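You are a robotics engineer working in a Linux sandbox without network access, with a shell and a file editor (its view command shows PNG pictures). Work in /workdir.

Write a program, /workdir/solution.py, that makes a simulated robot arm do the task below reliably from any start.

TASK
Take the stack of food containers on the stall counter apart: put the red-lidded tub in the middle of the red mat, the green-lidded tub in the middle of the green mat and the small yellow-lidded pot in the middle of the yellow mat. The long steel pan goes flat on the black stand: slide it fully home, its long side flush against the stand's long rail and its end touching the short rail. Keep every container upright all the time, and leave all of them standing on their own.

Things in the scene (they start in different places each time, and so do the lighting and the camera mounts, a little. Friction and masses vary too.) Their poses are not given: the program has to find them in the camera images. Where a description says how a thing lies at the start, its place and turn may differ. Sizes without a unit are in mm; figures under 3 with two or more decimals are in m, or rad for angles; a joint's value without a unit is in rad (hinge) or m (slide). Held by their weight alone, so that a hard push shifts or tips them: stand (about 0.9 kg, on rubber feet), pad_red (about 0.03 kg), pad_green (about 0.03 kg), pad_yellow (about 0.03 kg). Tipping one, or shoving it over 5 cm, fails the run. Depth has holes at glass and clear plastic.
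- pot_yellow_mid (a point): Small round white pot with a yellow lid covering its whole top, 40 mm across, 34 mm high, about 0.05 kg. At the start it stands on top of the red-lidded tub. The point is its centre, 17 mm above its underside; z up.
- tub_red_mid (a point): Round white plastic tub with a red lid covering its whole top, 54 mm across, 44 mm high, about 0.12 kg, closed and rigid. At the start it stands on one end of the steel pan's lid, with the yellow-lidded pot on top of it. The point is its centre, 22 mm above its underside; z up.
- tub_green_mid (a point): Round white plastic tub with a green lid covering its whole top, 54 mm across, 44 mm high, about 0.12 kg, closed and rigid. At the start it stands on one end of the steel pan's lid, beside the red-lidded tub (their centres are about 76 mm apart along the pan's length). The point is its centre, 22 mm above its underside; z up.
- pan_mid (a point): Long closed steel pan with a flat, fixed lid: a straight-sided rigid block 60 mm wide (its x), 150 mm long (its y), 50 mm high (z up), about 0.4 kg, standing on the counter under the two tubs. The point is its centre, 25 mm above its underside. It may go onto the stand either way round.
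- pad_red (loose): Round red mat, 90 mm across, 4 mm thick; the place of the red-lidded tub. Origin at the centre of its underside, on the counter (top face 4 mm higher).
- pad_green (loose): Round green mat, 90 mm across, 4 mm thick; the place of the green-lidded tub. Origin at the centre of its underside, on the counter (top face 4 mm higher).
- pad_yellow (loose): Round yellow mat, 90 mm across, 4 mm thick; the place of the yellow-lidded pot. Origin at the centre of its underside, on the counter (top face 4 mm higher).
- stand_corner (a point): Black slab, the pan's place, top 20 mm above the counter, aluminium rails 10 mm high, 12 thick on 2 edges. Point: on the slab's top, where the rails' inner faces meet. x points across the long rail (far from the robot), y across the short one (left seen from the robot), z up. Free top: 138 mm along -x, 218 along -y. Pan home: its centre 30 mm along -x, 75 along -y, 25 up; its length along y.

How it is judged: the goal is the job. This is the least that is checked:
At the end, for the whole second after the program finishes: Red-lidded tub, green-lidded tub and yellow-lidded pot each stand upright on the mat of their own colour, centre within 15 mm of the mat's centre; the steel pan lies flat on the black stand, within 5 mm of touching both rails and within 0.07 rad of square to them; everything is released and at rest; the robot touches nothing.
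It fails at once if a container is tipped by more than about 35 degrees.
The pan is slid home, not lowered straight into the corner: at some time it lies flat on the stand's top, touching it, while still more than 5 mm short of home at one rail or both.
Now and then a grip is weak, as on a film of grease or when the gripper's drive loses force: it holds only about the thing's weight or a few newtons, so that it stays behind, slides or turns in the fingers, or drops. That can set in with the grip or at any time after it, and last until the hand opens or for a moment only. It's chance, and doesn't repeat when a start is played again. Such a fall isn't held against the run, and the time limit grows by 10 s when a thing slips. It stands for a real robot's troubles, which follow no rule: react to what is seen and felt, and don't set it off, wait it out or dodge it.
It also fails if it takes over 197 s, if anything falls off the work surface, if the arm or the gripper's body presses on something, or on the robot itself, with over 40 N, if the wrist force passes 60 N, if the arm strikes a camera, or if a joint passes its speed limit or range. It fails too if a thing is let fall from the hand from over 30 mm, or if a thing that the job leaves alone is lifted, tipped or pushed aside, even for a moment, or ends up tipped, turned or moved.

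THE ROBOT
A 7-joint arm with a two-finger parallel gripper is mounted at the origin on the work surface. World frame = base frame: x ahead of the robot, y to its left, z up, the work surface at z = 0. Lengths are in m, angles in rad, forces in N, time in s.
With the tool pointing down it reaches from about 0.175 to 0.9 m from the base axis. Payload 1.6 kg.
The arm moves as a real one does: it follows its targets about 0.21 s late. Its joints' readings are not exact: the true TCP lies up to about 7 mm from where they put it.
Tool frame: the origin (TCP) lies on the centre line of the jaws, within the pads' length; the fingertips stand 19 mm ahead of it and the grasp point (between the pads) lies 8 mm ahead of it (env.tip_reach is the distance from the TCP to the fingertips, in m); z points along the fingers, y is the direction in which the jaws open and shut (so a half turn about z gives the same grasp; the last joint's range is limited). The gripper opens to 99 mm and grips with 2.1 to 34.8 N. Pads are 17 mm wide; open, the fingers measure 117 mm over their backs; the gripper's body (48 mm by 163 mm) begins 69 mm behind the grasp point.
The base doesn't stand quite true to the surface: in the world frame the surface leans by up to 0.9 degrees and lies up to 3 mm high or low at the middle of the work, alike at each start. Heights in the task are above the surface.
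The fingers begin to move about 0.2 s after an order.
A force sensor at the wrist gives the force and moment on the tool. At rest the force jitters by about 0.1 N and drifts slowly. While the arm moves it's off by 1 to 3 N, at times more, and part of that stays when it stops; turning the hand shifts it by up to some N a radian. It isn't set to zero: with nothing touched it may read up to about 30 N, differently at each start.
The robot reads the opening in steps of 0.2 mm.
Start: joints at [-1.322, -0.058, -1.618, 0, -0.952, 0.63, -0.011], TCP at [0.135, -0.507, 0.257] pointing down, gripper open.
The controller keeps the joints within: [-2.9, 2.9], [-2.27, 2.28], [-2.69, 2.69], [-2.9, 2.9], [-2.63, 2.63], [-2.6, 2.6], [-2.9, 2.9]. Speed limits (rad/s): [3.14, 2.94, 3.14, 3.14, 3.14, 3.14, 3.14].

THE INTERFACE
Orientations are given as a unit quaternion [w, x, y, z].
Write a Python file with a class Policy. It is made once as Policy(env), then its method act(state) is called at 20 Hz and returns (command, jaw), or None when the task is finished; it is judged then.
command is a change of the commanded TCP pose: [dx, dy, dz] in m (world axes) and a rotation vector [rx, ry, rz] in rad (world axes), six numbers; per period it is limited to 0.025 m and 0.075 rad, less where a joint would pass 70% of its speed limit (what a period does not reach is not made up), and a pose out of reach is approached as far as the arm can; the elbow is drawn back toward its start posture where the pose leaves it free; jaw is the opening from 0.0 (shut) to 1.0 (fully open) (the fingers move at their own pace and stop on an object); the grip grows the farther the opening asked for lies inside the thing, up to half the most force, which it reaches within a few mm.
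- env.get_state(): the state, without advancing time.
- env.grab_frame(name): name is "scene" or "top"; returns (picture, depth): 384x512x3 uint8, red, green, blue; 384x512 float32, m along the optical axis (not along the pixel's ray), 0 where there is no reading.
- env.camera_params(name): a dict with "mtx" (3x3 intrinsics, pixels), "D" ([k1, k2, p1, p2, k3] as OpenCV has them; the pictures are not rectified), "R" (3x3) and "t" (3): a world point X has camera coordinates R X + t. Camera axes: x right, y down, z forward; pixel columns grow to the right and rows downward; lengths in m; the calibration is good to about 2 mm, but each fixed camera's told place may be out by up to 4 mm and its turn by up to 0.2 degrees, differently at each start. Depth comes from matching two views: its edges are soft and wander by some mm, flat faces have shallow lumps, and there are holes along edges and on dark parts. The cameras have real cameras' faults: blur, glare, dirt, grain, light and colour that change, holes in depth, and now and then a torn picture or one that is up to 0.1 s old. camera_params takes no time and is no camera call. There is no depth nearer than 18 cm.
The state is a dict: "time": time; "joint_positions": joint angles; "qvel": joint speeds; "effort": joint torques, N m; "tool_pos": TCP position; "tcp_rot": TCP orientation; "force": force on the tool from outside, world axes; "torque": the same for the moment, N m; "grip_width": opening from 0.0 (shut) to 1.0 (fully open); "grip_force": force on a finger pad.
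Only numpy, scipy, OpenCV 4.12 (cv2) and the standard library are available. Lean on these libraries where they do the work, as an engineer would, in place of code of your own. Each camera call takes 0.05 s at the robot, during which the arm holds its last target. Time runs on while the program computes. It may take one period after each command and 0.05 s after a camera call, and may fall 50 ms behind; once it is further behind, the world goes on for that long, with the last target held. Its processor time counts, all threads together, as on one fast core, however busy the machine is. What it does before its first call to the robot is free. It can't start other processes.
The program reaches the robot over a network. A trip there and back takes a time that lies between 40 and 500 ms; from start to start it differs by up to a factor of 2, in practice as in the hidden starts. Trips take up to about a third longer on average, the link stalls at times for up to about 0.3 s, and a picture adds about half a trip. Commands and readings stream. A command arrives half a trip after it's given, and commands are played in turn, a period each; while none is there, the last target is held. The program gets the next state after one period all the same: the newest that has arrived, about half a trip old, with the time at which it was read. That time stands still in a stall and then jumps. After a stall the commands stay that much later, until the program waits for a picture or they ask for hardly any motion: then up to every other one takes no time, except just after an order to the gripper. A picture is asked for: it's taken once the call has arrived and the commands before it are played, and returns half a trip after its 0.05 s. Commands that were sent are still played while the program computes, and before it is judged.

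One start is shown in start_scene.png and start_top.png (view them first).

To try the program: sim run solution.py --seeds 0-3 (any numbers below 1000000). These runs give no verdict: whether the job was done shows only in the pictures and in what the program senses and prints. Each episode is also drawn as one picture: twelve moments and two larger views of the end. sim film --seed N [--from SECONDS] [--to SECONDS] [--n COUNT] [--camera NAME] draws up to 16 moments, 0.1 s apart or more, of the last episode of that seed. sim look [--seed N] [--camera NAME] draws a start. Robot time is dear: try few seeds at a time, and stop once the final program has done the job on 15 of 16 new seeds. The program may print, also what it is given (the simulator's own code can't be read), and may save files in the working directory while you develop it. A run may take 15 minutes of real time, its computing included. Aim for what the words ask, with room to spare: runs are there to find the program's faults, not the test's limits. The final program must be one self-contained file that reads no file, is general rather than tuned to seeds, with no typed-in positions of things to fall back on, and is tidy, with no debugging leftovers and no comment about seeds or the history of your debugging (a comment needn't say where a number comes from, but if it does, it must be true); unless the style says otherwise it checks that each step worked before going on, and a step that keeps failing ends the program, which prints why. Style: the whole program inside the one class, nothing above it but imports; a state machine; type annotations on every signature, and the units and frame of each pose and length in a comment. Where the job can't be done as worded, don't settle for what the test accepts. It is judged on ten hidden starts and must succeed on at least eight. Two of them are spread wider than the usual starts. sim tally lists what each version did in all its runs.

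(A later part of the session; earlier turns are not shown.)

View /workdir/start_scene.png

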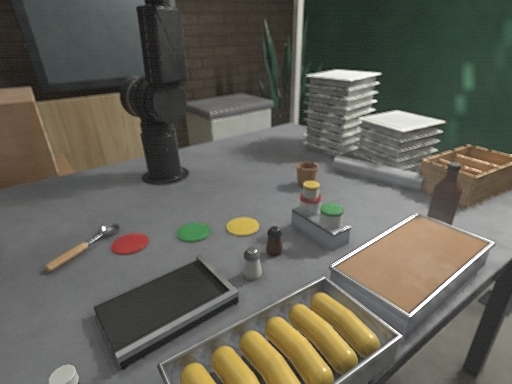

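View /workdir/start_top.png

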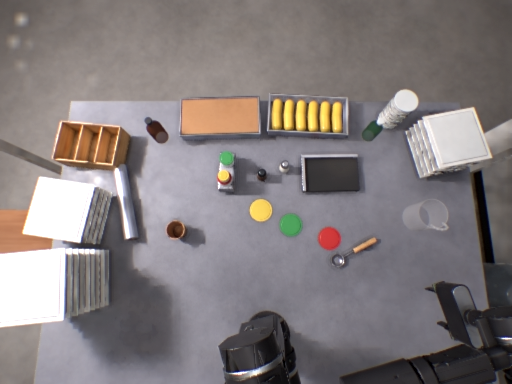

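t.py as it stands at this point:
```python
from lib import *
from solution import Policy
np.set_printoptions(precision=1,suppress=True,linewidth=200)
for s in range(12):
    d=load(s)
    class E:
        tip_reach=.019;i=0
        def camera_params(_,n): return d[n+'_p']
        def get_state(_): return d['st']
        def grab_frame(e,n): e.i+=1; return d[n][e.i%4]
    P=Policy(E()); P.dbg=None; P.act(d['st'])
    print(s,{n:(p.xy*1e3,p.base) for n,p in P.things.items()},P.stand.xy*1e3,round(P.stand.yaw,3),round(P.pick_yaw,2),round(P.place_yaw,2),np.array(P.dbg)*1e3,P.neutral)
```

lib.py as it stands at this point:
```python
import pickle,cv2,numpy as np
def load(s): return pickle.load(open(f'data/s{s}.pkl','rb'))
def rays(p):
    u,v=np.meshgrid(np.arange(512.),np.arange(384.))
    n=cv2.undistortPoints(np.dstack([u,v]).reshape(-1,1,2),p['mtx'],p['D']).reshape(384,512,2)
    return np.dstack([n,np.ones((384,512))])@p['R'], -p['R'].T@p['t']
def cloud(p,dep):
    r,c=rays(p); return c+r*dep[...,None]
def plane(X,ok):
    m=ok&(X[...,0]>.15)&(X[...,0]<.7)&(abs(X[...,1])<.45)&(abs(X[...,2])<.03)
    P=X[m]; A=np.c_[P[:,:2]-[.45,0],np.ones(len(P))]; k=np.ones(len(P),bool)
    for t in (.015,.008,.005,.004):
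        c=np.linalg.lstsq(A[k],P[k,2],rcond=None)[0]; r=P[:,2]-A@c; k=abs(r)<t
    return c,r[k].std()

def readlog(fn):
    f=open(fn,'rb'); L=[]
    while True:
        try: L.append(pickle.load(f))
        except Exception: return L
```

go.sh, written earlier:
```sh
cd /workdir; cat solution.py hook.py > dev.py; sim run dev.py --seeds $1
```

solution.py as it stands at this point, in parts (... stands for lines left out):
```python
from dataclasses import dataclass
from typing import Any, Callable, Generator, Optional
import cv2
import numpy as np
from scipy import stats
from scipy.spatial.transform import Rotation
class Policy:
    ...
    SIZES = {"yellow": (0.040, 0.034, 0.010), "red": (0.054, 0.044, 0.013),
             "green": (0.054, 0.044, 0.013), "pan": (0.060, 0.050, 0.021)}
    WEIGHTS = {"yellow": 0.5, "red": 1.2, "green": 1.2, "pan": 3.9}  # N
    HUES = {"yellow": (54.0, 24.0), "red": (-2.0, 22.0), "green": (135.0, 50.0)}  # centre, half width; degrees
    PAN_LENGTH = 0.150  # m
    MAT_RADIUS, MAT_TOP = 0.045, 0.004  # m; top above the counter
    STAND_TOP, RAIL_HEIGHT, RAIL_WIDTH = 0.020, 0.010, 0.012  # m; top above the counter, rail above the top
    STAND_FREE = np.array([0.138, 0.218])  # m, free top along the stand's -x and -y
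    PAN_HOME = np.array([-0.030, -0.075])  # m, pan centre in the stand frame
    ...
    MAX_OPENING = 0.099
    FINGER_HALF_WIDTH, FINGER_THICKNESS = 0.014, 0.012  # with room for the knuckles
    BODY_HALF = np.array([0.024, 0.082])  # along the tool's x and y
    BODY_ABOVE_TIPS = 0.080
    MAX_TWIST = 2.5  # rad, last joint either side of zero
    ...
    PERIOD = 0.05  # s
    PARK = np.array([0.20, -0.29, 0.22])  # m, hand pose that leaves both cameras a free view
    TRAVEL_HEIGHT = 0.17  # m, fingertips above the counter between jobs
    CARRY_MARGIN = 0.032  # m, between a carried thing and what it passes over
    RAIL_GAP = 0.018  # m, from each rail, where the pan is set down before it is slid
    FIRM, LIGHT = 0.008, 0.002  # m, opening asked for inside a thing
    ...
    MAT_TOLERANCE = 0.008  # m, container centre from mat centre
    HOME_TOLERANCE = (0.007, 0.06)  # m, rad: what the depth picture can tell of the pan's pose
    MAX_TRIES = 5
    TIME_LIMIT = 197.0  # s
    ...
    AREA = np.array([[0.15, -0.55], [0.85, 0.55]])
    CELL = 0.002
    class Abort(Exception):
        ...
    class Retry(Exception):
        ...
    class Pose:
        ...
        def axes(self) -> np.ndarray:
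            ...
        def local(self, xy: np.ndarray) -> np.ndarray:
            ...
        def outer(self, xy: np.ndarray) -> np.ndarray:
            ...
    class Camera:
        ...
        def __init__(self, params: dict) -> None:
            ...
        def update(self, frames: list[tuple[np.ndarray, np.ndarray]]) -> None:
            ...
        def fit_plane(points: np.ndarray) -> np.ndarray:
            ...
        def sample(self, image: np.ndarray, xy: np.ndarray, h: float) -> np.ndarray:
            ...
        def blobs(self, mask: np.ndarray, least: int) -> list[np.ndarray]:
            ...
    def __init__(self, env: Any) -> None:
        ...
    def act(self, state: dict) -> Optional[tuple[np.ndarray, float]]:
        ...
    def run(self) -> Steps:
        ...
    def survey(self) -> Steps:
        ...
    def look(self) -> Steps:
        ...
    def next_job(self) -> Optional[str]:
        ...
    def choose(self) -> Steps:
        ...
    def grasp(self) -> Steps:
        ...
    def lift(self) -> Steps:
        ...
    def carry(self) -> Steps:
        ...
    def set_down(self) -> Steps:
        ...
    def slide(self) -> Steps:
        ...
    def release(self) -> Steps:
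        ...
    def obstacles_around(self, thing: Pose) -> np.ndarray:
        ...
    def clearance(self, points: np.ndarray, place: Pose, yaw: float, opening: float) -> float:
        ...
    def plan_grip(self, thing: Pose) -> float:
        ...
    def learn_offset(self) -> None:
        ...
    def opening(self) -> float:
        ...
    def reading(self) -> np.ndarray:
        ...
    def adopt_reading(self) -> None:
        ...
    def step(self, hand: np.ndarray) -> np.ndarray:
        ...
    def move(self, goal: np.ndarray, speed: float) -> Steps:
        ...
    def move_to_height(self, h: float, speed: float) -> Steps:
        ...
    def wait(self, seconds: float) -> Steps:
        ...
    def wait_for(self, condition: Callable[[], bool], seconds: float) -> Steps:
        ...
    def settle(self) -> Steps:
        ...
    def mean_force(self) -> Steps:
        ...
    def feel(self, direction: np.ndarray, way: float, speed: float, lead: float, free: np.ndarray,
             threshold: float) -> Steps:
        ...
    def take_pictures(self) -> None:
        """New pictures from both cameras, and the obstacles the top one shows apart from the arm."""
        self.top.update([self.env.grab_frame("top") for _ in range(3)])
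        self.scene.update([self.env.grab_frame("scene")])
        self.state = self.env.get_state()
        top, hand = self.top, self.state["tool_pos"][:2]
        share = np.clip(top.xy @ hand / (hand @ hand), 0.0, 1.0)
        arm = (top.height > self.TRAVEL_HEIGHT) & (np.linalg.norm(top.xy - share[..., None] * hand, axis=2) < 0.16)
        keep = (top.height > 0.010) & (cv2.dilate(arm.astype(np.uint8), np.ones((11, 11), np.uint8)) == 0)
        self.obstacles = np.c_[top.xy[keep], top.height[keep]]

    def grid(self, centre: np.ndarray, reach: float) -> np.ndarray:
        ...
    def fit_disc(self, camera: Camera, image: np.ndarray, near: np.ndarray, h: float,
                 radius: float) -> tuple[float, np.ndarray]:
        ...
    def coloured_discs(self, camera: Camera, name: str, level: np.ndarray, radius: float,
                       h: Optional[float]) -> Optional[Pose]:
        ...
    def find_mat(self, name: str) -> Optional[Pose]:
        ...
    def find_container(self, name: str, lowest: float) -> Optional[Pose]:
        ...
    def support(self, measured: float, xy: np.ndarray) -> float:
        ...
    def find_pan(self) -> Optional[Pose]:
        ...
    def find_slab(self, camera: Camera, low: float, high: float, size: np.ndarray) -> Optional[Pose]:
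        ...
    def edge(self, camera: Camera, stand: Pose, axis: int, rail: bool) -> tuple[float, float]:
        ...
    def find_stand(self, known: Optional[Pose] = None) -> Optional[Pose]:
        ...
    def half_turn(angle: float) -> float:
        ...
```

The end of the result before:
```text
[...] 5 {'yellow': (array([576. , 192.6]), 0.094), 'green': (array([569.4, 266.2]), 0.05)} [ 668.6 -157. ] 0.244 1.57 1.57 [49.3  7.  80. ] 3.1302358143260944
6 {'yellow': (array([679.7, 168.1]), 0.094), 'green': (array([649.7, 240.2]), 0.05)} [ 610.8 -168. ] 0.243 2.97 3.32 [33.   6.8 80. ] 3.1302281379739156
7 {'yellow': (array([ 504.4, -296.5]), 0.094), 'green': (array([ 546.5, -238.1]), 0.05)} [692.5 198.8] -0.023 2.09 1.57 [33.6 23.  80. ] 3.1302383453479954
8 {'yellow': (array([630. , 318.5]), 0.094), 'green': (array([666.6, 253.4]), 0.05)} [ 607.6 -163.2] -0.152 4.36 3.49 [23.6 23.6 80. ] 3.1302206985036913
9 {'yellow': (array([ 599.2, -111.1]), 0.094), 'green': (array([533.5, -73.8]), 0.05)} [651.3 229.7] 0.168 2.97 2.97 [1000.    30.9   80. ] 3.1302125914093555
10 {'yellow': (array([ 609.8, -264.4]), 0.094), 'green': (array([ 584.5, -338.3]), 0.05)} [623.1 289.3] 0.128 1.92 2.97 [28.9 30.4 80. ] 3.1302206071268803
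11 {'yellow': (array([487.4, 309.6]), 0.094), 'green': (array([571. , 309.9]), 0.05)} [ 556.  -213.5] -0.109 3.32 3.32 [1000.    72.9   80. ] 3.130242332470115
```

```bash
cd /workdir; sed -i 's/keep = (top.height > 0.010)/keep = (top.height > 0.015)/' solution.py; python3 t.py | cut -c 100-; bash go.sh 0
```

```text
] -0.235 3.32 3.32 [1000.    30.7   80. ] 3.1302242204024178
] 0.146 2.09 2.09 [  34.8 1000.    80. ] 3.1302306943310807
.3] -0.04 2.79 2.79 [1000.    69.3   80. ] 3.1302245276857317
.1] 0.117 2.97 2.97 [39.5 32.5 80. ] 3.1302254819548767
] 0.138 3.32 3.32 [57.1 44.7 80. ] 3.1302200418371777
] 0.244 2.62 2.62 [31.4 33.5 80. ] 3.1302358143260944
] 0.243 2.09 2.09 [70.5 36.4 80. ] 3.1302281379739156
.8] -0.023 2.09 2.09 [33.6 91.1 80. ] 3.1302383453479954
] -0.152 4.36 4.36 [23.6 34.7 80. ] 3.1302206985036913
] 0.168 2.97 2.97 [1000.    37.6   80. ] 3.1302125914093555
9.3] 0.128 1.92 1.92 [28.9 48.6 80. ] 3.1302206071268803
5] -0.109 3.32 3.32 [1000.    72.9   80. ] 3.130242332470115
seed 0: ran (107.3 s, 0.62 s of it while the program computed)
  peaks (forces smoothed over 0.04 s; joint_speed as a share of its limit): {'wrist_N': 22.97, 'joint_speed': 0.5}
  printed:
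    ID 1683576
    2.2 survey y:[111. 100.]@94 g:[259.3 278. ]@50 off [0. 0.] stand [ 640.6 -125.1] -0.235
    5.1 choose yellow yaw 3.32 3.32 room [1000.    31.9   80. ]
    16.6 set_down w 39.6 gf 17.4 dh -1.9
    22.7 look y:[2.5 4. ]@4 r:[226.9  -9.2]@50 g:[259.7 277.4]@50 p:None off [-0.4  2.3] stand [ 640.6 -125.1] -0.235
    25.0 choose red yaw 2.62 2.62 room [30.3 41.9 94. ]
    38.4 set_down w 53.6 gf 17.4 dh -2.3
    44.5 look y:[1.1 3. ]@4 r:[2.8 0.2]@4 g:[259.5 278. ]@50 p:None off [0.4 2.9] stand [ 640.6 -125.1] -0.235
    46.7 choose green yaw 2.97 2.97 room [34.2 65.5 94. ]
    60.1 set_down w 53.6 gf 17.4 dh -2.1
    65.6 look y:[-1.4  2.7]@4 r:[ 1.9 -0.8]@4 g:[ 4.6 -0.2]@4 p:[ 47.1 334.5]@0 yaw 0.784 off [0.5 3.2] stand [ 640.5 -125.1] -0.235
    67.8 choose pan yaw 2.12 1.34 room [ 0.  92.5 79. ]
    81.6 set_down w 59.9 gf 17.4 dh -1.5
    100.0 slide [-6.4  2.7]
    105.7 look y:[-0.   2.8]@4 r:[2.6 0.1]@4 g:[5.5 0.4]@4 p:[-3.1 -3.5]@20 yaw 0.005 off [0.5 3.2] stand [ 640.5 -125.1] -0.235
    Done after 105.7 s
seed 0 drawn, picture: /workdir/pics/film_15_0.png
1 run
```

View /workdir/pics/film_15_0.png

```bash
cd /workdir; cat > p.py <<'E'
from lib import *
import sys
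np.set_printoptions(precision=1,suppress=True,linewidth=200)
L=[l for l in readlog('data/run_%s.log'%sys.argv[1]) if l[0]=='st']
a,b,k=float(sys.argv[2]),float(sys.argv[3]),int(sys.argv[4])
for i,(_,cur,job,st,hand,rd,jaw) in enumerate(L):
    if a<=st['time']<=b and i%k==0: print('%.2f'%st['time'],cur,hand[:3]*1e3,(rd-hand[:3])*1e3,st['force'],'tq',st['torque']*100,'jaw %.1f w %.1f gf %.1f'%(jaw*99,st['grip_width']*99,st['grip_force']))
E
python3 p.py 1683576 7 10 3;echo; python3 p.py 1683576 13 18 3; echo; python3 p.py 1683576 70 74 4; echo; python3 p.py 1683576 78 101 4
```

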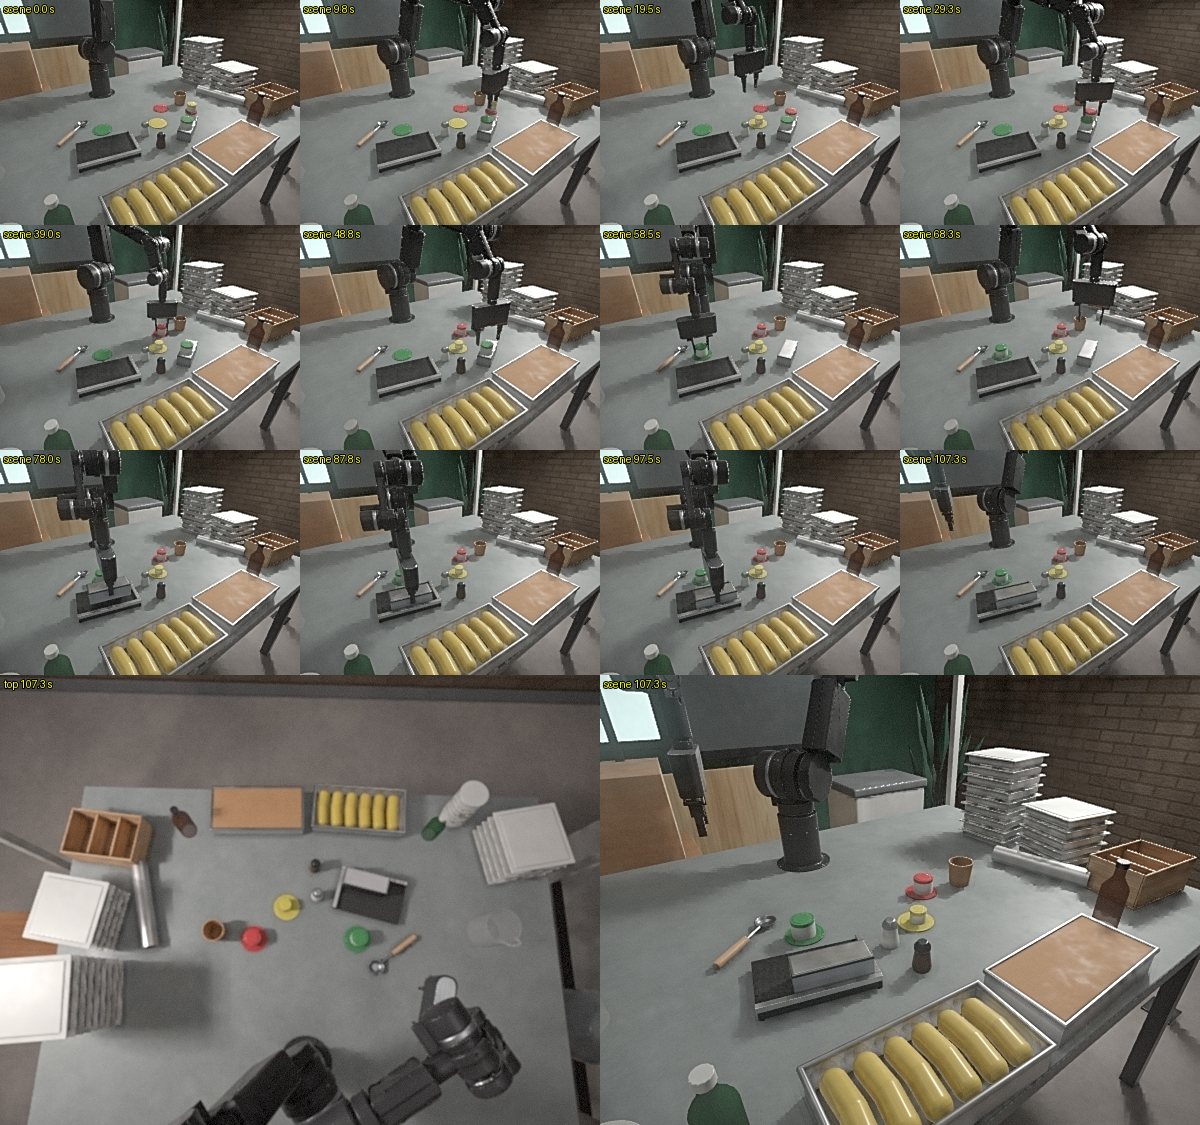

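```text
7.08 grasp [617.2 176.9 104. ] [-0.1 -0.4 23.4] [ 0.8  4.5 -9.3] tq [24.  -3.6  0.2] jaw 80.0 w 79.9 gf 0.0
7.24 grasp [617.2 176.9 104. ] [-0.1 -0.4 13.9] [  1.1   4.6 -10. ] tq [24.6 -4.7  0.5] jaw 80.0 w 79.9 gf 0.0
7.40 grasp [617.2 176.9 104. ] [ 0.  -0.4  7.7] [ 0.8  4.4 -9.1] tq [23.1 -4.5  0.8] jaw 80.0 w 79.9 gf 0.0
7.58 grasp [617.2 176.9 104. ] [-0.1 -0.4  2.2] [ 0.9  4.6 -9.8] tq [24.5 -4.   0.5] jaw 80.0 w 79.9 gf 0.0
7.68 grasp [617.2 176.9 104. ] [-0.1 -0.4  1. ] [ 0.7  4.5 -9.5] tq [23.3 -3.8  1. ] jaw 71.0 w 79.9 gf 0.0
7.85 grasp [617.2 176.9 104. ] [ 0.2 -0.3  0.9] [ 0.9  4.5 -9.6] tq [24.5 -6.1  0.2] jaw 62.0 w 79.9 gf 0.0
7.98 grasp [617.2 176.9 104. ] [ 0.3 -0.3  0.9] [ 1.   4.5 -9.6] tq [24.5 -3.7  1.1] jaw 53.0 w 79.9 gf 0.0
8.16 grasp [617.2 176.9 104. ] [ 0.3 -0.3  0.8] [ 0.9  4.5 -9.5] tq [23.7 -4.1  0.6] jaw 44.0 w 79.9 gf 0.0
8.24 grasp [617.2 176.9 104. ] [ 0.3 -0.3  0.7] [ 0.9  4.5 -9.4] tq [24.  -4.   0.8] jaw 35.0 w 78.2 gf 0.0
8.47 grasp [617.2 176.9 104. ] [ 0.2 -0.3  0.6] [ 0.9  4.4 -9.3] tq [24.4 -3.4 -0.1] jaw 32.0 w 64.4 gf 0.0
8.62 grasp [617.2 176.9 104. ] [ 0.1 -0.3  0.6] [ 0.8  4.3 -9.4] tq [24.6 -4.4  0.6] jaw 32.0 w 56.0 gf 0.0
8.74 grasp [617.2 176.9 104. ] [ 0.  -0.3  0.5] [ 0.9  4.1 -9.4] tq [21.4 -4.9  0.4] jaw 32.0 w 48.8 gf 0.0
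8.93 grasp [617.2 176.9 104. ] [-0.  -0.4  0.5] [ 0.8  4.6 -8.9] tq [27.2 -2.8  0.6] jaw 32.0 w 39.6 gf 17.4
9.07 lift [617.2 176.9 104.8] [-0.  -0.4 -0.3] [ 0.8  4.6 -8.8] tq [26.9 -4.2 -0.1] jaw 32.0 w 39.6 gf 17.4
9.20 lift [617.2 176.9 114.3] [-0.  -0.4 -9.8] [ 0.9  4.7 -9. ] tq [27.5 -3.9  1.4] jaw 32.0 w 39.6 gf 17.4
9.36 lift [617.2 176.9 128.1] [ -0.   -0.4 -23.6] [ 0.8  4.7 -9.3] tq [27.4 -4.2  0.7] jaw 32.0 w 39.6 gf 17.4
9.52 lift [617.2 176.9 137.6] [ -0.   -0.4 -33.1] [ 0.8  4.5 -9.5] tq [26.2 -4.6  0.7] jaw 32.0 w 39.6 gf 17.4
9.61 lift [617.2 176.9 138.4] [ -0.1  -0.4 -33.9] [ 1.   4.4 -9.9] tq [24.3 -4.7 -0.1] jaw 32.0 w 39.6 gf 17.4
9.81 lift [617.2 176.9 138.4] [ -0.6  -0.5 -29.3] [  0.7   4.2 -10.4] tq [23.  -2.9  1.1] jaw 32.0 w 39.6 gf 17.4
9.97 lift [617.2 176.9 138.4] [  0.2  -0.3 -15.8] [  0.    4.5 -10.6] tq [24.  -3.6  0.1] jaw 32.0 w 39.6 gf 17.4

13.12 set_down [506.2  76.9  42. ] [ 0.5 -0.3  1.3] [ 0.9  4.4 -9.9] tq [24.4 -2.7 -0.8] jaw 37.6 w 39.6 gf 17.4
13.24 set_down [506.2  76.9  40. ] [ 0.3 -0.4  3. ] [ 0.8  4.3 -9.9] tq [24.6 -2.3  0.5] jaw 37.6 w 39.6 gf 17.4
13.38 set_down [506.2  76.9  37. ] [ 0.3 -0.4  5.8] [  0.8   4.3 -10. ] tq [23.6 -3.1  0.4] jaw 37.6 w 39.6 gf 17.4
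13.56 set_down [506.2  76.9  34. ] [ 0.2 -0.4  8.7] [ 0.6  4.3 -9.8] tq [24.3 -2.5  0.2] jaw 37.6 w 39.6 gf 17.4
13.72 set_down [506.2  76.9  31. ] [ 0.2 -0.4 11.6] [ 0.5  4.2 -9.9] tq [24.3 -2.5  0.2] jaw 37.6 w 39.6 gf 17.4
13.84 set_down [506.2  76.9  29.1] [ 0.2 -0.4 13.1] [ 0.7  4.3 -9.8] tq [23.8 -4.1  0.4] jaw 37.6 w 39.6 gf 17.4
13.95 set_down [506.2  76.9  27.4] [ 0.1 -0.4 13.1] [ 0.3  4.5 -9.8] tq [24.6 -2.9  0.6] jaw 37.6 w 39.6 gf 17.4
14.17 set_down [506.2  76.9  24.4] [-0.1 -0.4 11.7] [ 0.7  4.7 -9.7] tq [24.2 -4.   0.5] jaw 37.6 w 39.6 gf 17.4
14.28 set_down [506.2  76.9  21.4] [ 0.  -0.4 12.4] [  0.7   4.4 -10. ] tq [24.1 -4.1  0.5] jaw 37.6 w 39.6 gf 17.4
14.44 set_down [506.2  76.9  19. ] [-0.  -0.4 12. ] [  0.8   4.4 -10.2] tq [24.4 -3.1  0.6] jaw 37.6 w 39.6 gf 17.4
14.61 set_down [506.2  76.9  19. ] [ 0.2 -0.4  9.7] [ 0.8  4.2 -9.9] tq [23.8 -4.1 -0.3] jaw 37.6 w 39.6 gf 17.4
14.76 set_down [506.2  76.9  19. ] [ 0.2 -0.4  6.8] [  0.8   4.4 -10. ] tq [25.  -4.6  0.1] jaw 37.6 w 39.6 gf 17.4
14.93 set_down [506.2  76.9  19. ] [ 0.1 -0.4  3.4] [  0.9   4.2 -10.2] tq [24.5 -3.2  0.6] jaw 37.6 w 39.6 gf 17.4
15.07 set_down [506.2  76.9  18.3] [-0.1 -0.5  1.9] [ 0.7  4.4 -9.8] tq [24.5 -3.3  0.4] jaw 37.6 w 39.6 gf 17.4
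15.18 set_down [506.2  76.9  17.5] [-0.  -0.4  2.2] [ 0.6  4.5 -9.9] tq [23.6 -2.9  0.6] jaw 37.6 w 39.6 gf 17.4
15.35 set_down [506.2  76.9  16.8] [ 0.2 -0.4  3. ] [ 0.7  4.2 -9.7] tq [23.8 -2.7  0.1] jaw 37.6 w 39.6 gf 17.4
15.50 set_down [506.2  76.9  16. ] [ 0.2 -0.4  3.7] [ 0.8  4.2 -9.9] tq [23.6 -3.   0.7] jaw 37.6 w 39.6 gf 17.4
15.67 set_down [506.2  76.9  15.3] [ 0.2 -0.4  3.7] [  1.    4.4 -10.1] tq [24.4 -4.3 -0. ] jaw 37.6 w 39.6 gf 17.4
15.82 set_down [506.2  76.9  14.5] [ 0.1 -0.4  3.6] [ 0.8  4.4 -9.9] tq [25.  -4.2 -0.5] jaw 37.6 w 39.6 gf 17.4
15.97 set_down [506.2  76.9  13.8] [ 0.1 -0.4  3.6] [  0.7   4.7 -10. ] tq [24.7 -3.9  0.4] jaw 37.6 w 39.6 gf 17.4
16.11 set_down [506.2  76.9  13. ] [ 0.1 -0.4  3.8] [  0.7   4.5 -10. ] tq [24.9 -3.3  0.7] jaw 37.6 w 39.6 gf 17.4
16.24 set_down [506.2  76.9  12.3] [ 0.1 -0.4  3.9] [ 0.7  4.4 -9.8] tq [24.8 -3.8  0.2] jaw 37.6 w 39.6 gf 17.4
16.40 set_down [506.2  76.9  11.5] [ 0.1 -0.4  3.9] [ 0.5  4.3 -9.9] tq [24.2 -3.2  0.1] jaw 37.6 w 39.6 gf 17.4
16.56 set_down [506.2  76.9  10.8] [ 0.1 -0.4  4. ] [  0.7   4.4 -10. ] tq [24.2 -4.1  1.4] jaw 37.6 w 39.6 gf 17.4
16.70 release [506.2  76.9  12.1] [ 0.1 -0.4  2.4] [-0.7  4.2 -2.5] tq [25.1 25.9 -0.6] jaw 64.0 w 39.6 gf 17.4
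16.76 release [506.2  76.9  12.1] [ 0.1 -0.4  2.4] [-1.4  4.3 -0. ] tq [21.5 37.   0.3] jaw 64.0 w 39.6 gf 17.4
16.93 release [506.2  76.9  12.1] [ 0.2 -0.4  2.4] [-3.   4.   6.5] tq [18.5 67.8  0.2] jaw 64.0 w 39.6 gf 17.4
17.17 release [506.2  76.9  12.1] [ 0.4 -0.4  2.4] [-3.3  4.   8.5] tq [18.3 71.  -1.2] jaw 64.0 w 39.6 gf 17.4
17.28 release [506.2  76.9  12.1] [ 0.6 -0.3  2.3] [ 0.2  4.1 -6.7] tq [18.4  4.9  1.1] jaw 64.0 w 39.8 gf 0.9
17.44 release [506.2  76.9  15.2] [ 0.3 -0.4 -2.6] [ 0.6  4.2 -9.8] tq [22.3 -3.5  0.4] jaw 64.0 w 62.1 gf 0.0
17.59 release [506.2  76.9  29.8] [  0.1  -0.4 -17.4] [ 0.7  4.3 -9.6] tq [23.6 -3.6  1. ] jaw 64.0 w 64.0 gf 0.0
17.74 release [506.2  76.9  53. ] [  0.   -0.4 -40.6] [ 0.5  4.2 -9.6] tq [23.3 -2.7  0.6] jaw 64.0 w 64.0 gf 0.0
17.93 release [506.2  76.9  81.2] [ -0.   -0.4 -68.8] [ 0.6  4.3 -9.7] tq [24.7 -3.   0.3] jaw 64.0 w 64.0 gf 0.0

70.03 grasp [640.6 140.2  22.4] [ 0.2 -0.3 37.5] [ 2.7  6.1 -9.4] tq [ 23.2 -17.   -3.9] jaw 79.0 w 79.0 gf 0.0
70.27 grasp [640.6 140.2  21. ] [-0.2 -0.4 26.8] [ 2.4  5.3 -9. ] tq [ 22.2 -16.7  -4.8] jaw 79.0 w 79.0 gf 0.0
70.50 grasp [640.6 140.2  21. ] [-0.  -0.4 12.9] [ 2.2  6.2 -9.3] tq [ 22.2 -17.4  -4.3] jaw 79.0 w 79.0 gf 0.0
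70.69 grasp [640.6 140.2  21. ] [-0.3 -0.5  3.5] [ 2.3  5.7 -9.7] tq [ 22.6 -17.6  -4.8] jaw 79.0 w 79.0 gf 0.0
70.78 grasp [640.6 140.2  21. ] [-0.3 -0.5  1.6] [ 2.3  5.8 -9.5] tq [ 22.9 -16.8  -4. ] jaw 76.0 w 79.0 gf 0.0
71.07 grasp [640.6 140.2  21. ] [ 0.3 -0.4  1.1] [ 2.3  5.7 -9.3] tq [ 21.9 -17.3  -5.2] jaw 64.0 w 79.0 gf 0.0
71.30 grasp [640.6 140.2  21. ] [ 0.3 -0.4  0.8] [ 2.4  5.7 -9.5] tq [ 23.  -16.9  -3.5] jaw 52.0 w 79.0 gf 0.0
71.47 grasp [640.6 140.2  21. ] [ 0.3 -0.4  0.7] [ 2.4  5.8 -9.3] tq [ 21.4 -17.5  -3.8] jaw 52.0 w 77.5 gf 0.0
71.67 grasp [640.6 140.2  21. ] [-0.2 -0.5  0.5] [ 1.9  5.4 -9.3] tq [15.8 -7.1 -4.7] jaw 52.0 w 66.0 gf 0.3
71.89 grasp [640.6 140.2  21. ] [-0.4 -0.6  0.4] [ 2.1  6.2 -8.6] tq [22.5 -1.6 -4.4] jaw 52.0 w 59.9 gf 17.4
72.09 lift [640.6 140.2  25.7] [-0.4 -0.6 -4.2] [ 1.5  5.9 -8.7] tq [18.8 10.6 -4.8] jaw 52.0 w 59.9 gf 17.4
72.28 lift [640.6 140.2  37.9] [ -0.2  -0.6 -16.5] [ 1.7  5.6 -9.3] tq [10.7 10.2 -5.9] jaw 52.0 w 59.9 gf 17.4
72.44 lift [640.6 140.2  55.1] [ -0.1  -0.5 -33.7] [  1.7   5.7 -10.3] tq [12.8  5.8 -5.8] jaw 52.0 w 59.9 gf 17.4
72.67 lift [640.6 140.2  74.7] [ -0.7  -0.7 -51.5] [  1.7   6.  -13.9] tq [ 21.8 -12.4  -4.6] jaw 52.0 w 59.9 gf 17.4
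72.82 lift [640.6 140.2  93.9] [  0.   -0.5 -65.4] [  2.5   5.6 -13.9] tq [ 23.3 -18.4  -4.7] jaw 52.0 w 59.9 gf 17.4
73.09 lift [640.6 140.2 110.1] [  0.1  -0.5 -63.1] [  2.4   5.9 -14. ] tq [ 22.3 -15.6  -4.8] jaw 52.0 w 59.9 gf 17.4
73.26 lift [640.6 140.2 120.7] [  0.3  -0.4 -58.3] [  2.8   5.5 -14.1] tq [ 21.5 -16.6  -4. ] jaw 52.0 w 59.9 gf 17.4
73.49 lift [640.6 140.2 123.4] [  0.3  -0.4 -38.6] [  2.4   5.5 -14.2] tq [ 22.5 -16.3  -5.2] jaw 52.0 w 59.9 gf 17.4
73.65 lift [640.6 140.2 123.4] [  0.3  -0.4 -24.3] [  2.5   6.  -13.3] tq [ 23.5 -16.3  -4.3] jaw 52.0 w 59.9 gf 17.4
73.86 lift [640.6 140.2 123.4] [ 0.3 -0.4 -9.2] [  2.6   5.9 -14. ] tq [ 22.  -17.2  -5.3] jaw 52.0 w 59.9 gf 17.4

78.08 set_down [ 571.7 -207.6   65. ] [ 0.2 -0.5  4.9] [  3.7   5.4 -13.7] tq [ 15.2 -21.1  -6.6] jaw 57.9 w 59.9 gf 17.4
78.19 set_down [ 571.7 -207.6   61. ] [ 0.2 -0.5  8.9] [  3.7   5.4 -13.8] tq [ 16.1 -20.1  -6.9] jaw 57.9 w 59.9 gf 17.4
78.43 set_down [ 571.7 -207.6   57. ] [ 0.1 -0.5 12.9] [  3.7   5.5 -13.7] tq [ 15.9 -19.6  -6.1] jaw 57.9 w 59.9 gf 17.4
78.70 set_down [ 571.7 -207.6   54.2] [ 0.1 -0.4 12.1] [  3.6   5.6 -13.6] tq [ 15.9 -19.1  -6.1] jaw 57.9 w 59.9 gf 17.4
78.85 set_down [ 571.7 -207.6   50.2] [-0.  -0.4 13. ] [  3.7   5.5 -13.8] tq [ 15.6 -19.8  -6. ] jaw 57.9 w 59.9 gf 17.4
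78.88 set_down [ 571.7 -207.6   49.7] [-0.  -0.4 13. ] [  3.8   5.5 -13.7] tq [ 15.2 -20.5  -5.9] jaw 57.9 w 59.9 gf 17.4
79.18 set_down [ 571.7 -207.6   46. ] [ 0.  -0.4 10.8] [  3.6   5.6 -13.8] tq [ 15.2 -21.   -6. ] jaw 57.9 w 59.9 gf 17.4
79.45 set_down [ 571.7 -207.6   46. ] [ 0.1 -0.4  8.9] [  3.8   5.4 -13.6] tq [ 15.  -21.5  -5.9] jaw 57.9 w 59.9 gf 17.4
79.66 set_down [ 571.7 -207.6   46. ] [ 0.1 -0.4  6. ] [  3.6   5.3 -13.8] tq [ 14.6 -20.9  -5.6] jaw 57.9 w 59.9 gf 17.4
79.84 set_down [ 571.7 -207.6   46. ] [ 0.1 -0.4  3.3] [  3.8   5.2 -13.5] tq [ 14.9 -20.8  -6. ] jaw 57.9 w 59.9 gf 17.4
80.09 set_down [ 571.7 -207.6   45. ] [-0.1 -0.4  1.7] [  3.8   5.2 -13.8] tq [ 15.  -20.4  -6.1] jaw 57.9 w 59.9 gf 17.4
80.28 set_down [ 571.7 -207.6   44. ] [ 0.1 -0.4  2.7] [  3.8   5.4 -13.8] tq [ 15.2 -21.2  -4.9] jaw 57.9 w 59.9 gf 17.4
80.50 set_down [ 571.7 -207.6   43. ] [ 0.2 -0.5  3.6] [  3.8   5.2 -13.8] tq [ 15.5 -20.9  -5.8] jaw 57.9 w 59.9 gf 17.4
80.64 set_down [ 571.7 -207.6   42. ] [ 0.1 -0.4  4. ] [  3.7   5.4 -14. ] tq [ 15.4 -20.4  -6. ] jaw 57.9 w 59.9 gf 17.4
80.89 set_down [ 571.7 -207.6   41. ] [ 0.1 -0.4  3.7] [  3.7   5.4 -13.6] tq [ 15.1 -20.2  -6.6] jaw 57.9 w 59.9 gf 17.4
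81.08 set_down [ 571.7 -207.6   40. ] [ 0.  -0.4  3.6] [  3.4   5.2 -13.8] tq [ 14.8 -20.4  -6.8] jaw 57.9 w 59.9 gf 17.4
81.28 set_down [ 571.7 -207.6   39. ] [ 0.  -0.5  3.6] [  3.7   5.5 -13.5] tq [ 16.  -21.4  -5.4] jaw 57.9 w 59.9 gf 17.4
81.47 set_down [ 571.7 -207.6   38. ] [ 0.  -0.5  4. ] [ 2.8  5.9 -9.1] tq [23.   0.1 -6.3] jaw 57.9 w 59.9 gf 17.4
81.67 slide [ 571.7 -207.6   39.5] [ 0.1 -0.5  2.5] [ 1.1  6.8 -1.4] tq [36.2 38.2 -6.7] jaw 57.9 w 59.9 gf 17.4
81.88 slide [ 571.7 -207.6   39.5] [ 0.2 -0.6  2.5] [0.1 7.1 4.2] tq [45.4 66.1 -6.7] jaw 57.9 w 59.9 gf 17.4
82.05 slide [ 572.3 -207.7   39.5] [-0.2 -0.5  2.5] [-0.4  7.4  6.5] tq [51.6 82.  -7.7] jaw 57.9 w 59.9 gf 17.4
82.20 slide [ 573.5 -208.    39.5] [-1.4 -0.2  2.5] [0.1 7.2 4.4] tq [47.8 73.1 -7.6] jaw 57.9 w 59.9 gf 17.4
82.44 slide [ 574.7 -208.3   39.5] [-2.5  0.1  2.5] [0.2 7.2 3.9] tq [48.4 72.2 -8.2] jaw 57.9 w 59.9 gf 17.4
82.67 slide [ 575.1 -208.4   39.5] [-2.6  0.   2.5] [0.7 6.9 1.4] tq [44.  69.4 -8.2] jaw 57.9 w 59.9 gf 17.4
82.82 slide [ 575.8 -208.6   39.5] [-2.6 -0.   2.5] [0.7 6.6 1.4] tq [42.7 64.3 -8.1] jaw 57.9 w 59.9 gf 17.4
83.09 slide [ 577.  -208.8   39.5] [-2.4 -0.3  2.5] [0.6 6.8 1.6] tq [43.8 65.7 -7.3] jaw 57.9 w 59.9 gf 17.4
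83.25 slide [ 577.7 -209.    39.5] [-2.7 -0.2  2.5] [0.8 6.8 1.4] tq [43.  65.2 -7.1] jaw 57.9 w 59.9 gf 17.4
83.48 slide [ 578.5 -209.2   39.5] [-2.7 -0.3  2.5] [0.5 7.  1.3] tq [42.1 64.1 -7.9] jaw 57.9 w 59.9 gf 17.4
83.70 slide [ 579.6 -209.5   39.5] [-2.7 -0.5  2.5] [0.5 6.9 1.5] tq [43.1 65.5 -7.5] jaw 57.9 w 59.9 gf 17.4
83.83 slide [ 580.2 -209.6   39.5] [-2.8 -0.5  2.5] [0.6 6.8 1.5] tq [43.4 65.5 -7.5] jaw 57.9 w 59.9 gf 17.4
84.10 slide [ 581.2 -209.9   39.5] [-2.8 -0.7  2.5] [0.5 6.9 1.1] tq [43.6 65.9 -8.2] jaw 57.9 w 59.9 gf 17.4
84.27 slide [ 582.1 -210.1   39.5] [-2.8 -0.7  2.5] [0.5 6.8 1.6] tq [40.7 66.7 -8. ] jaw 57.9 w 59.9 gf 17.4
84.49 slide [ 582.9 -210.3   39.5] [-2.8 -0.8  2.5] [0.6 6.6 1.3] tq [39.6 65.1 -7.6] jaw 57.9 w 59.9 gf 17.4
84.70 slide [ 583.9 -210.5   39.5] [-2.8 -0.8  2.5] [0.4 6.5 1.3] tq [37.8 67.7 -6.9] jaw 57.9 w 59.9 gf 17.4
84.88 slide [ 584.6 -210.7   39.5] [-2.8 -0.8  2.5] [0.2 6.4 1.2] tq [37.1 67.5 -7.3] jaw 57.9 w 59.9 gf 17.4
85.07 slide [ 585.4 -210.9   39.5] [-2.8 -0.8  2.5] [0.5 6.2 1.2] tq [35.5 67.6 -6.9] jaw 57.9 w 59.9 gf 17.4
85.18 slide [ 585.5 -210.9   39.5] [-2.8 -0.8  2.5] [-2.   7.   2.5] tq [ 41.4  73.9 -19.5] jaw 57.9 w 59.9 gf 17.4
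85.46 slide [ 585.7 -210.9   39.5] [-2.8 -0.8  2.5] [-4.4  8.1  4.2] tq [ 55.9 102.8 -36.7] jaw 57.9 w 59.9 gf 17.4
85.64 slide [ 585.8 -211.    39.5] [-2.8 -0.7  2.4] [-5.4  8.3  5.1] tq [ 63.8 123.6 -38.4] jaw 57.9 w 59.9 gf 17.4
85.89 slide [ 585.8 -211.    39.5] [-2.8 -0.7  2.4] [-6.   8.4  5.6] tq [ 61.4 130.4 -39.4] jaw 57.9 w 59.9 gf 17.4
86.07 slide [ 582.9 -210.3   39.5] [ 0.1 -1.4  2.4] [-6.   8.7  5.8] tq [ 64.6 134.8 -40.4] jaw 57.9 w 59.9 gf 17.4
86.14 slide [ 582.9 -210.3   39.5] [ 0.1 -1.4  2.4] [-6.3  8.6  5.9] tq [ 64.  135.3 -38.5] jaw 57.9 w 59.9 gf 17.4
86.47 slide [ 583.  -209.7   39.5] [-0.1 -1.9  2.4] [-4.2  7.6  4.5] tq [ 47.6 100.7 -37.8] jaw 57.9 w 59.9 gf 17.4
86.59 slide [ 583.3 -208.5   39.5] [-0.4 -3.1  2.4] [0.5 6.  0.6] tq [ 35.   87.3 -36.7] jaw 57.9 w 59.9 gf 17.4
86.87 slide [ 583.6 -207.3   39.5] [-0.7 -4.2  2.4] [0.6 5.9 0.8] tq [ 32.8  80.5 -36.1] jaw 57.9 w 59.9 gf 17.4
87.08 slide [ 583.6 -207.3   39.5] [-0.7 -4.3  2.5] [0.6 5.  0.7] tq [ 17.3  84.2 -36.3] jaw 57.9 w 59.9 gf 17.4
87.22 slide [ 583.6 -207.3   39.5] [-0.7 -4.3  2.5] [0.  3.  0.7] tq [-13.5  91.2 -33.4] jaw 57.9 w 59.9 gf 17.4
87.46 slide [ 583.8 -206.5   39.5] [-0.7 -4.2  2.5] [-0.4  2.6  0.6] tq [-19.9  94.6 -24.6] jaw 57.9 w 59.9 gf 17.4
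87.58 slide [ 583.9 -206.2   39.5] [-0.8 -4.2  2.5] [-0.2  2.4  0.6] tq [-20.   95.6 -24.8] jaw 57.9 w 59.9 gf 17.4
87.89 slide [ 583.9 -206.1   39.5] [-0.7 -4.2  2.5] [-0.2  2.2  0.6] tq [-20.3  95.9 -23.9] jaw 57.9 w 59.9 gf 17.4
88.08 slide [ 584.1 -205.5   39.5] [-0.7 -4.2  2.5] [-0.2  2.3  0.7] tq [-20.4  97.2 -25.3] jaw 57.9 w 59.9 gf 17.4
88.30 slide [ 584.2 -205.    39.5] [-0.7 -4.2  2.4] [-0.2  2.6  0.8] tq [-19.   97.3 -25.2] jaw 57.9 w 59.9 gf 17.4
88.41 slide [ 584.2 -204.9   39.5] [-0.7 -4.2  2.5] [-0.4  2.4  0.7] tq [-19.5  98.1 -25. ] jaw 57.9 w 59.9 gf 17.4
88.67 slide [ 584.3 -204.3   39.5] [-0.7 -4.2  2.5] [-0.4  2.6  0.6] tq [-19.5  99.5 -25.3] jaw 57.9 w 59.9 gf 17.4
88.88 slide [ 584.4 -203.9   39.5] [-0.7 -4.2  2.5] [-0.4  2.6  0.7] tq [-20.2  99.7 -25.5] jaw 57.9 w 59.9 gf 17.4
89.06 slide [ 584.5 -203.7   39.5] [-0.7 -4.2  2.4] [-0.6  2.4  0.8] tq [-20.9 100.3 -25.4] jaw 57.9 w 59.9 gf 17.4
89.27 slide [ 584.6 -203.2   39.5] [-0.7 -4.2  2.4] [-0.3  2.4  0.8] tq [-19.7  99.9 -25.3] jaw 57.9 w 59.9 gf 17.4
89.48 slide [ 584.7 -202.7   39.5] [-0.7 -4.2  2.5] [-0.6  2.6  0.8] tq [-19.8 100.4 -26.3] jaw 57.9 w 59.9 gf 17.4
89.69 slide [ 584.8 -202.4   39.5] [-0.7 -4.3  2.5] [-0.6  2.5  0.8] tq [-19.6 101.6 -27.1] jaw 57.9 w 59.9 gf 17.4
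89.85 slide [ 584.9 -202.1   39.5] [-0.7 -4.3  2.5] [-0.6  2.5  0.8] tq [-19.8 102.  -27. ] jaw 57.9 w 59.9 gf 17.4
90.08 slide [ 585.  -201.6   39.5] [-0.7 -4.3  2.5] [-0.6  2.5  0.9] tq [-20.9 103.  -26.1] jaw 57.9 w 59.9 gf 17.4
90.28 slide [ 585.  -201.3   39.5] [-0.7 -4.3  2.5] [-0.6  2.4  0.8] tq [-19.9 103.4 -26.6] jaw 57.9 w 59.9 gf 17.4
90.45 slide [ 585.1 -201.    39.5] [-0.7 -4.3  2.4] [-0.6  2.4  0.9] tq [-20.2 104.  -25.8] jaw 57.9 w 59.9 gf 17.4
90.69 slide [ 585.3 -200.5   39.5] [-0.7 -4.3  2.5] [-0.8  2.5  0.9] tq [-20.  104.4 -26.9] jaw 57.9 w 59.9 gf 17.4
90.88 slide [ 585.3 -200.2   39.5] [-0.7 -4.3  2.5] [-0.7  2.4  0.8] tq [-20.5 104.8 -26.9] jaw 57.9 w 59.9 gf 17.4
91.04 slide [ 585.4 -200.    39.5] [-0.7 -4.3  2.4] [-0.8  2.4  0.8] tq [-19.8 104.3 -26.9] jaw 57.9 w 59.9 gf 17.4
91.28 slide [ 585.5 -199.3   39.5] [-0.7 -4.3  2.4] [-0.7  2.5  1. ] tq [-20.5 105.6 -27.2] jaw 57.9 w 59.9 gf 17.4
91.44 slide [ 585.6 -199.1   39.5] [-0.7 -4.3  2.4] [-0.7  2.4  0.8] tq [-20.8 106.6 -28.4] jaw 57.9 w 59.9 gf 17.4
91.67 slide [ 585.6 -198.9   39.5] [-0.7 -4.3  2.5] [-0.8  2.3  1.1] tq [-21.  107.2 -26.9] jaw 57.9 w 59.9 gf 17.4
91.88 slide [ 585.8 -198.4   39.5] [-0.7 -4.3  2.5] [-0.7  2.2  0.9] tq [-20.8 106.9 -27.2] jaw 57.9 w 59.9 gf 17.4
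92.09 slide [ 585.8 -198.    39.5] [-0.7 -4.3  2.4] [-0.9  2.4  0.9] tq [-20.9 106.2 -28.1] jaw 57.9 w 59.9 gf 17.4
92.13 slide [ 585.8 -198.    39.5] [-0.7 -4.3  2.4] [-0.7  2.3  0.9] tq [-20.1 106.9 -27.2] jaw 57.9 w 59.9 gf 17.4
92.41 slide [ 586.  -197.4   39.5] [-0.7 -4.3  2.4] [-0.8  2.6  0.8] tq [-20.2 106.3 -28.3] jaw 57.9 w 59.9 gf 17.4
92.68 slide [ 586.1 -197.1   39.5] [-0.7 -4.3  2.4] [-0.6  2.6  1.1] tq [-20.5 107.9 -28.3] jaw 57.9 w 59.9 gf 17.4
92.87 slide [ 586.1 -196.9   39.5] [-0.7 -4.3  2.4] [-0.7  2.5  1. ] tq [-19.7 106.6 -29.2] jaw 57.9 w 59.9 gf 17.4
93.02 slide [ 586.1 -196.7   39.5] [-0.7 -4.3  2.4] [-0.8  2.3  1.1] tq [-20.9 108.3 -27.7] jaw 57.9 w 59.9 gf 17.4
93.30 slide [ 586.3 -196.    39.5] [-0.7 -4.3  2.4] [-0.7  2.4  1. ] tq [-20.  108.2 -28.4] jaw 57.9 w 59.9 gf 17.4
93.44 slide [ 586.4 -195.8   39.5] [-0.7 -4.3  2.4] [-0.7  2.4  0.8] tq [-20.  107.8 -28.6] jaw 57.9 w 59.9 gf 17.4
93.58 slide [ 586.4 -195.7   39.5] [-0.7 -4.3  2.4] [-0.9  2.4  0.7] tq [-20.8 108.1 -27.5] jaw 57.9 w 59.9 gf 17.4
93.83 slide [ 586.5 -195.1   39.5] [-0.7 -4.3  2.4] [-0.8  2.4  1. ] tq [-20.6 108.3 -27.9] jaw 57.9 w 59.9 gf 17.4
94.08 slide [ 586.6 -194.7   39.5] [-0.7 -4.3  2.4] [-0.8  2.4  1.1] tq [-19.5 108.1 -29. ] jaw 57.9 w 59.9 gf 17.4
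94.26 slide [ 586.7 -194.5   39.5] [-0.7 -4.3  2.4] [-0.9  2.4  1.3] tq [-19.8 107.6 -27.5] jaw 57.9 w 59.9 gf 17.4
94.47 slide [ 586.8 -194.    39.5] [-0.7 -4.3  2.4] [-0.9  2.5  1.2] tq [-20.8 107.9 -27.8] jaw 57.9 w 59.9 gf 17.4
94.69 slide [ 586.9 -193.6   39.5] [-0.7 -4.3  2.4] [-0.7  2.4  1. ] tq [-20.3 107.7 -28.4] jaw 57.9 w 59.9 gf 17.4
94.89 slide [ 586.9 -193.4   39.5] [-0.7 -4.3  2.4] [-0.8  2.6  1.1] tq [-20.8 107.6 -27.3] jaw 57.9 w 59.9 gf 17.4
95.06 slide [ 587.1 -192.9   39.5] [-0.7 -4.3  2.4] [-0.8  2.4  1.1] tq [-20.3 107.3 -28.4] jaw 57.9 w 59.9 gf 17.4
95.28 slide [ 587.2 -192.5   39.5] [-0.7 -4.3  2.4] [-0.9  2.3  0.9] tq [-21.2 107.6 -28.3] jaw 57.9 w 59.9 gf 17.4
95.47 slide [ 587.2 -192.2   39.5] [-0.6 -4.3  2.4] [-0.9  2.3  1. ] tq [-20.9 107.4 -27.6] jaw 57.9 w 59.9 gf 17.4
95.68 slide [ 587.3 -191.9   39.5] [-0.7 -4.3  2.4] [-0.9  2.4  1. ] tq [-20.4 106.6 -28.2] jaw 57.9 w 59.9 gf 17.4
95.90 slide [ 587.4 -191.4   39.5] [-0.7 -4.3  2.4] [-0.8  2.5  1. ] tq [-20.1 107.5 -27.9] jaw 57.9 w 59.9 gf 17.4
96.07 slide [ 587.5 -191.1   39.5] [-0.6 -4.3  2.4] [-0.8  2.5  1. ] tq [-20.2 106.9 -27.8] jaw 57.9 w 59.9 gf 17.4
96.28 slide [ 587.6 -190.8   39.5] [-0.6 -4.3  2.5] [-0.6  2.2  0.9] tq [-21.6 107.  -27.5] jaw 57.9 w 59.9 gf 17.4
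96.43 slide [ 587.7 -190.4   39.5] [-0.6 -4.3  2.4] [-0.8  2.6  1. ] tq [-20.8 106.8 -28.5] jaw 57.9 w 59.9 gf 17.4
96.68 slide [ 587.8 -190.    39.5] [-0.6 -4.3  2.4] [-0.9  2.5  0.9] tq [-20.7 107.1 -28. ] jaw 57.9 w 59.9 gf 17.4
96.89 slide [ 587.8 -189.7   39.5] [-0.6 -4.3  2.4] [-0.8  2.4  0.8] tq [-19.9 107.5 -28.3] jaw 57.9 w 59.9 gf 17.4
97.03 slide [ 587.9 -189.4   39.5] [-0.6 -4.3  2.4] [-0.8  2.4  0.9] tq [-21.7 106.6 -27.2] jaw 57.9 w 59.9 gf 17.4
97.26 slide [ 588.  -188.9   39.5] [-0.6 -4.3  2.4] [-0.7  2.3  1.2] tq [-21.  107.1 -29.1] jaw 57.9 w 59.9 gf 17.4
97.48 slide [ 588.1 -188.5   39.5] [-0.6 -4.3  2.4] [-0.7  2.5  1.1] tq [-20.7 106.5 -28.6] jaw 57.9 w 59.9 gf 17.4
97.65 slide [ 588.2 -188.3   39.5] [-0.6 -4.3  2.4] [-0.5  2.5  1.2] tq [-20.5 105.9 -27.9] jaw 57.9 w 59.9 gf 17.4
97.88 slide [ 588.2 -188.    39.5] [-0.6 -4.3  2.4] [-0.7  2.4  1. ] tq [-20.2 105.9 -27.7] jaw 57.9 w 59.9 gf 17.4
98.04 slide [ 588.3 -187.6   39.5] [-0.6 -4.3  2.4] [-0.5  2.6  1.1] tq [-20.5 105.8 -28.2] jaw 57.9 w 59.9 gf 17.4
98.22 slide [ 588.4 -187.3   39.5] [-0.6 -4.3  2.4] [-0.7  2.   1. ] tq [-28.8 107.3 -27.4] jaw 57.9 w 59.9 gf 17.4
98.47 slide [ 587.7 -190.2   39.5] [ 0.1 -1.4  2.4] [-0.8  0.9  1.1] tq [-43.8 110.4 -27.9] jaw 57.9 w 59.9 gf 17.4
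98.65 slide [ 587.7 -190.2   39.5] [ 0.1 -1.4  2.4] [-1.   0.2  0.9] tq [-57.1 115.1 -26.5] jaw 57.9 w 59.9 gf 17.4
98.83 slide [ 587.7 -190.2   39.5] [ 0.1 -1.4  2.4] [-1.2 -0.4  0.7] tq [-65.6 116.8 -26.4] jaw 57.9 w 59.9 gf 17.4
99.02 slide [ 588.6 -190.4   39.5] [-0.8 -1.2  2.4] [-0.1  3.1  1. ] tq [ -5.8  98.3 -34.6] jaw 57.9 w 59.9 gf 17.4
99.27 slide [ 589.8 -190.6   39.5] [-2.  -0.9  2.4] [0.4 5.7 2.7] tq [ 34.5  94.7 -43.6] jaw 57.9 w 59.9 gf 17.4
99.47 slide [ 590.6 -190.9   39.5] [-2.8 -0.7  2.4] [0.4 5.6 2.7] tq [ 35.2  95.2 -47. ] jaw 57.9 w 59.9 gf 17.4
99.66 slide [ 590.6 -190.9   39.5] [-2.8 -0.7  2.4] [-0.6  5.9  2.2] tq [ 42.  108.1 -46.8] jaw 57.9 w 59.9 gf 17.4
99.86 slide [ 590.7 -190.9   39.5] [-2.8 -0.7  2.4] [-3.8  6.9  4.3] tq [ 46.2 122.2 -48.2] jaw 57.9 w 59.9 gf 17.4
100.08 release [ 587.8 -190.2   39.5] [ 0.1 -1.4  2.4] [-6.   7.8  5.2] tq [ 53.5 135.  -46.8] jaw 84.0 w 59.9 gf 17.4
100.30 release [ 587.8 -190.2   39.5] [ 0.1 -1.4  2.4] [-6.4  7.7  5.9] tq [ 53.9 138.8 -44.7] jaw 84.0 w 59.9 gf 17.4
100.41 release [ 587.8 -190.2   39.5] [ 0.1 -1.4  2.4] [-6.4  7.8  5.7] tq [ 55.1 139.  -44.4] jaw 84.0 w 59.9 gf 17.4
100.67 release [ 587.8 -190.2   39.5] [ 1.7 -1.7  1.6] [ 3.8  5.2 -9.6] tq [ 13.6 -22.4  -5.9] jaw 84.0 w 72.5 gf 0.0
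100.90 release [ 587.8 -190.2   53.1] [  0.8  -1.  -12.9] [ 3.8  5.4 -9.5] tq [ 14.4 -20.9  -5.1] jaw 84.0 w 83.8 gf 0.0
```

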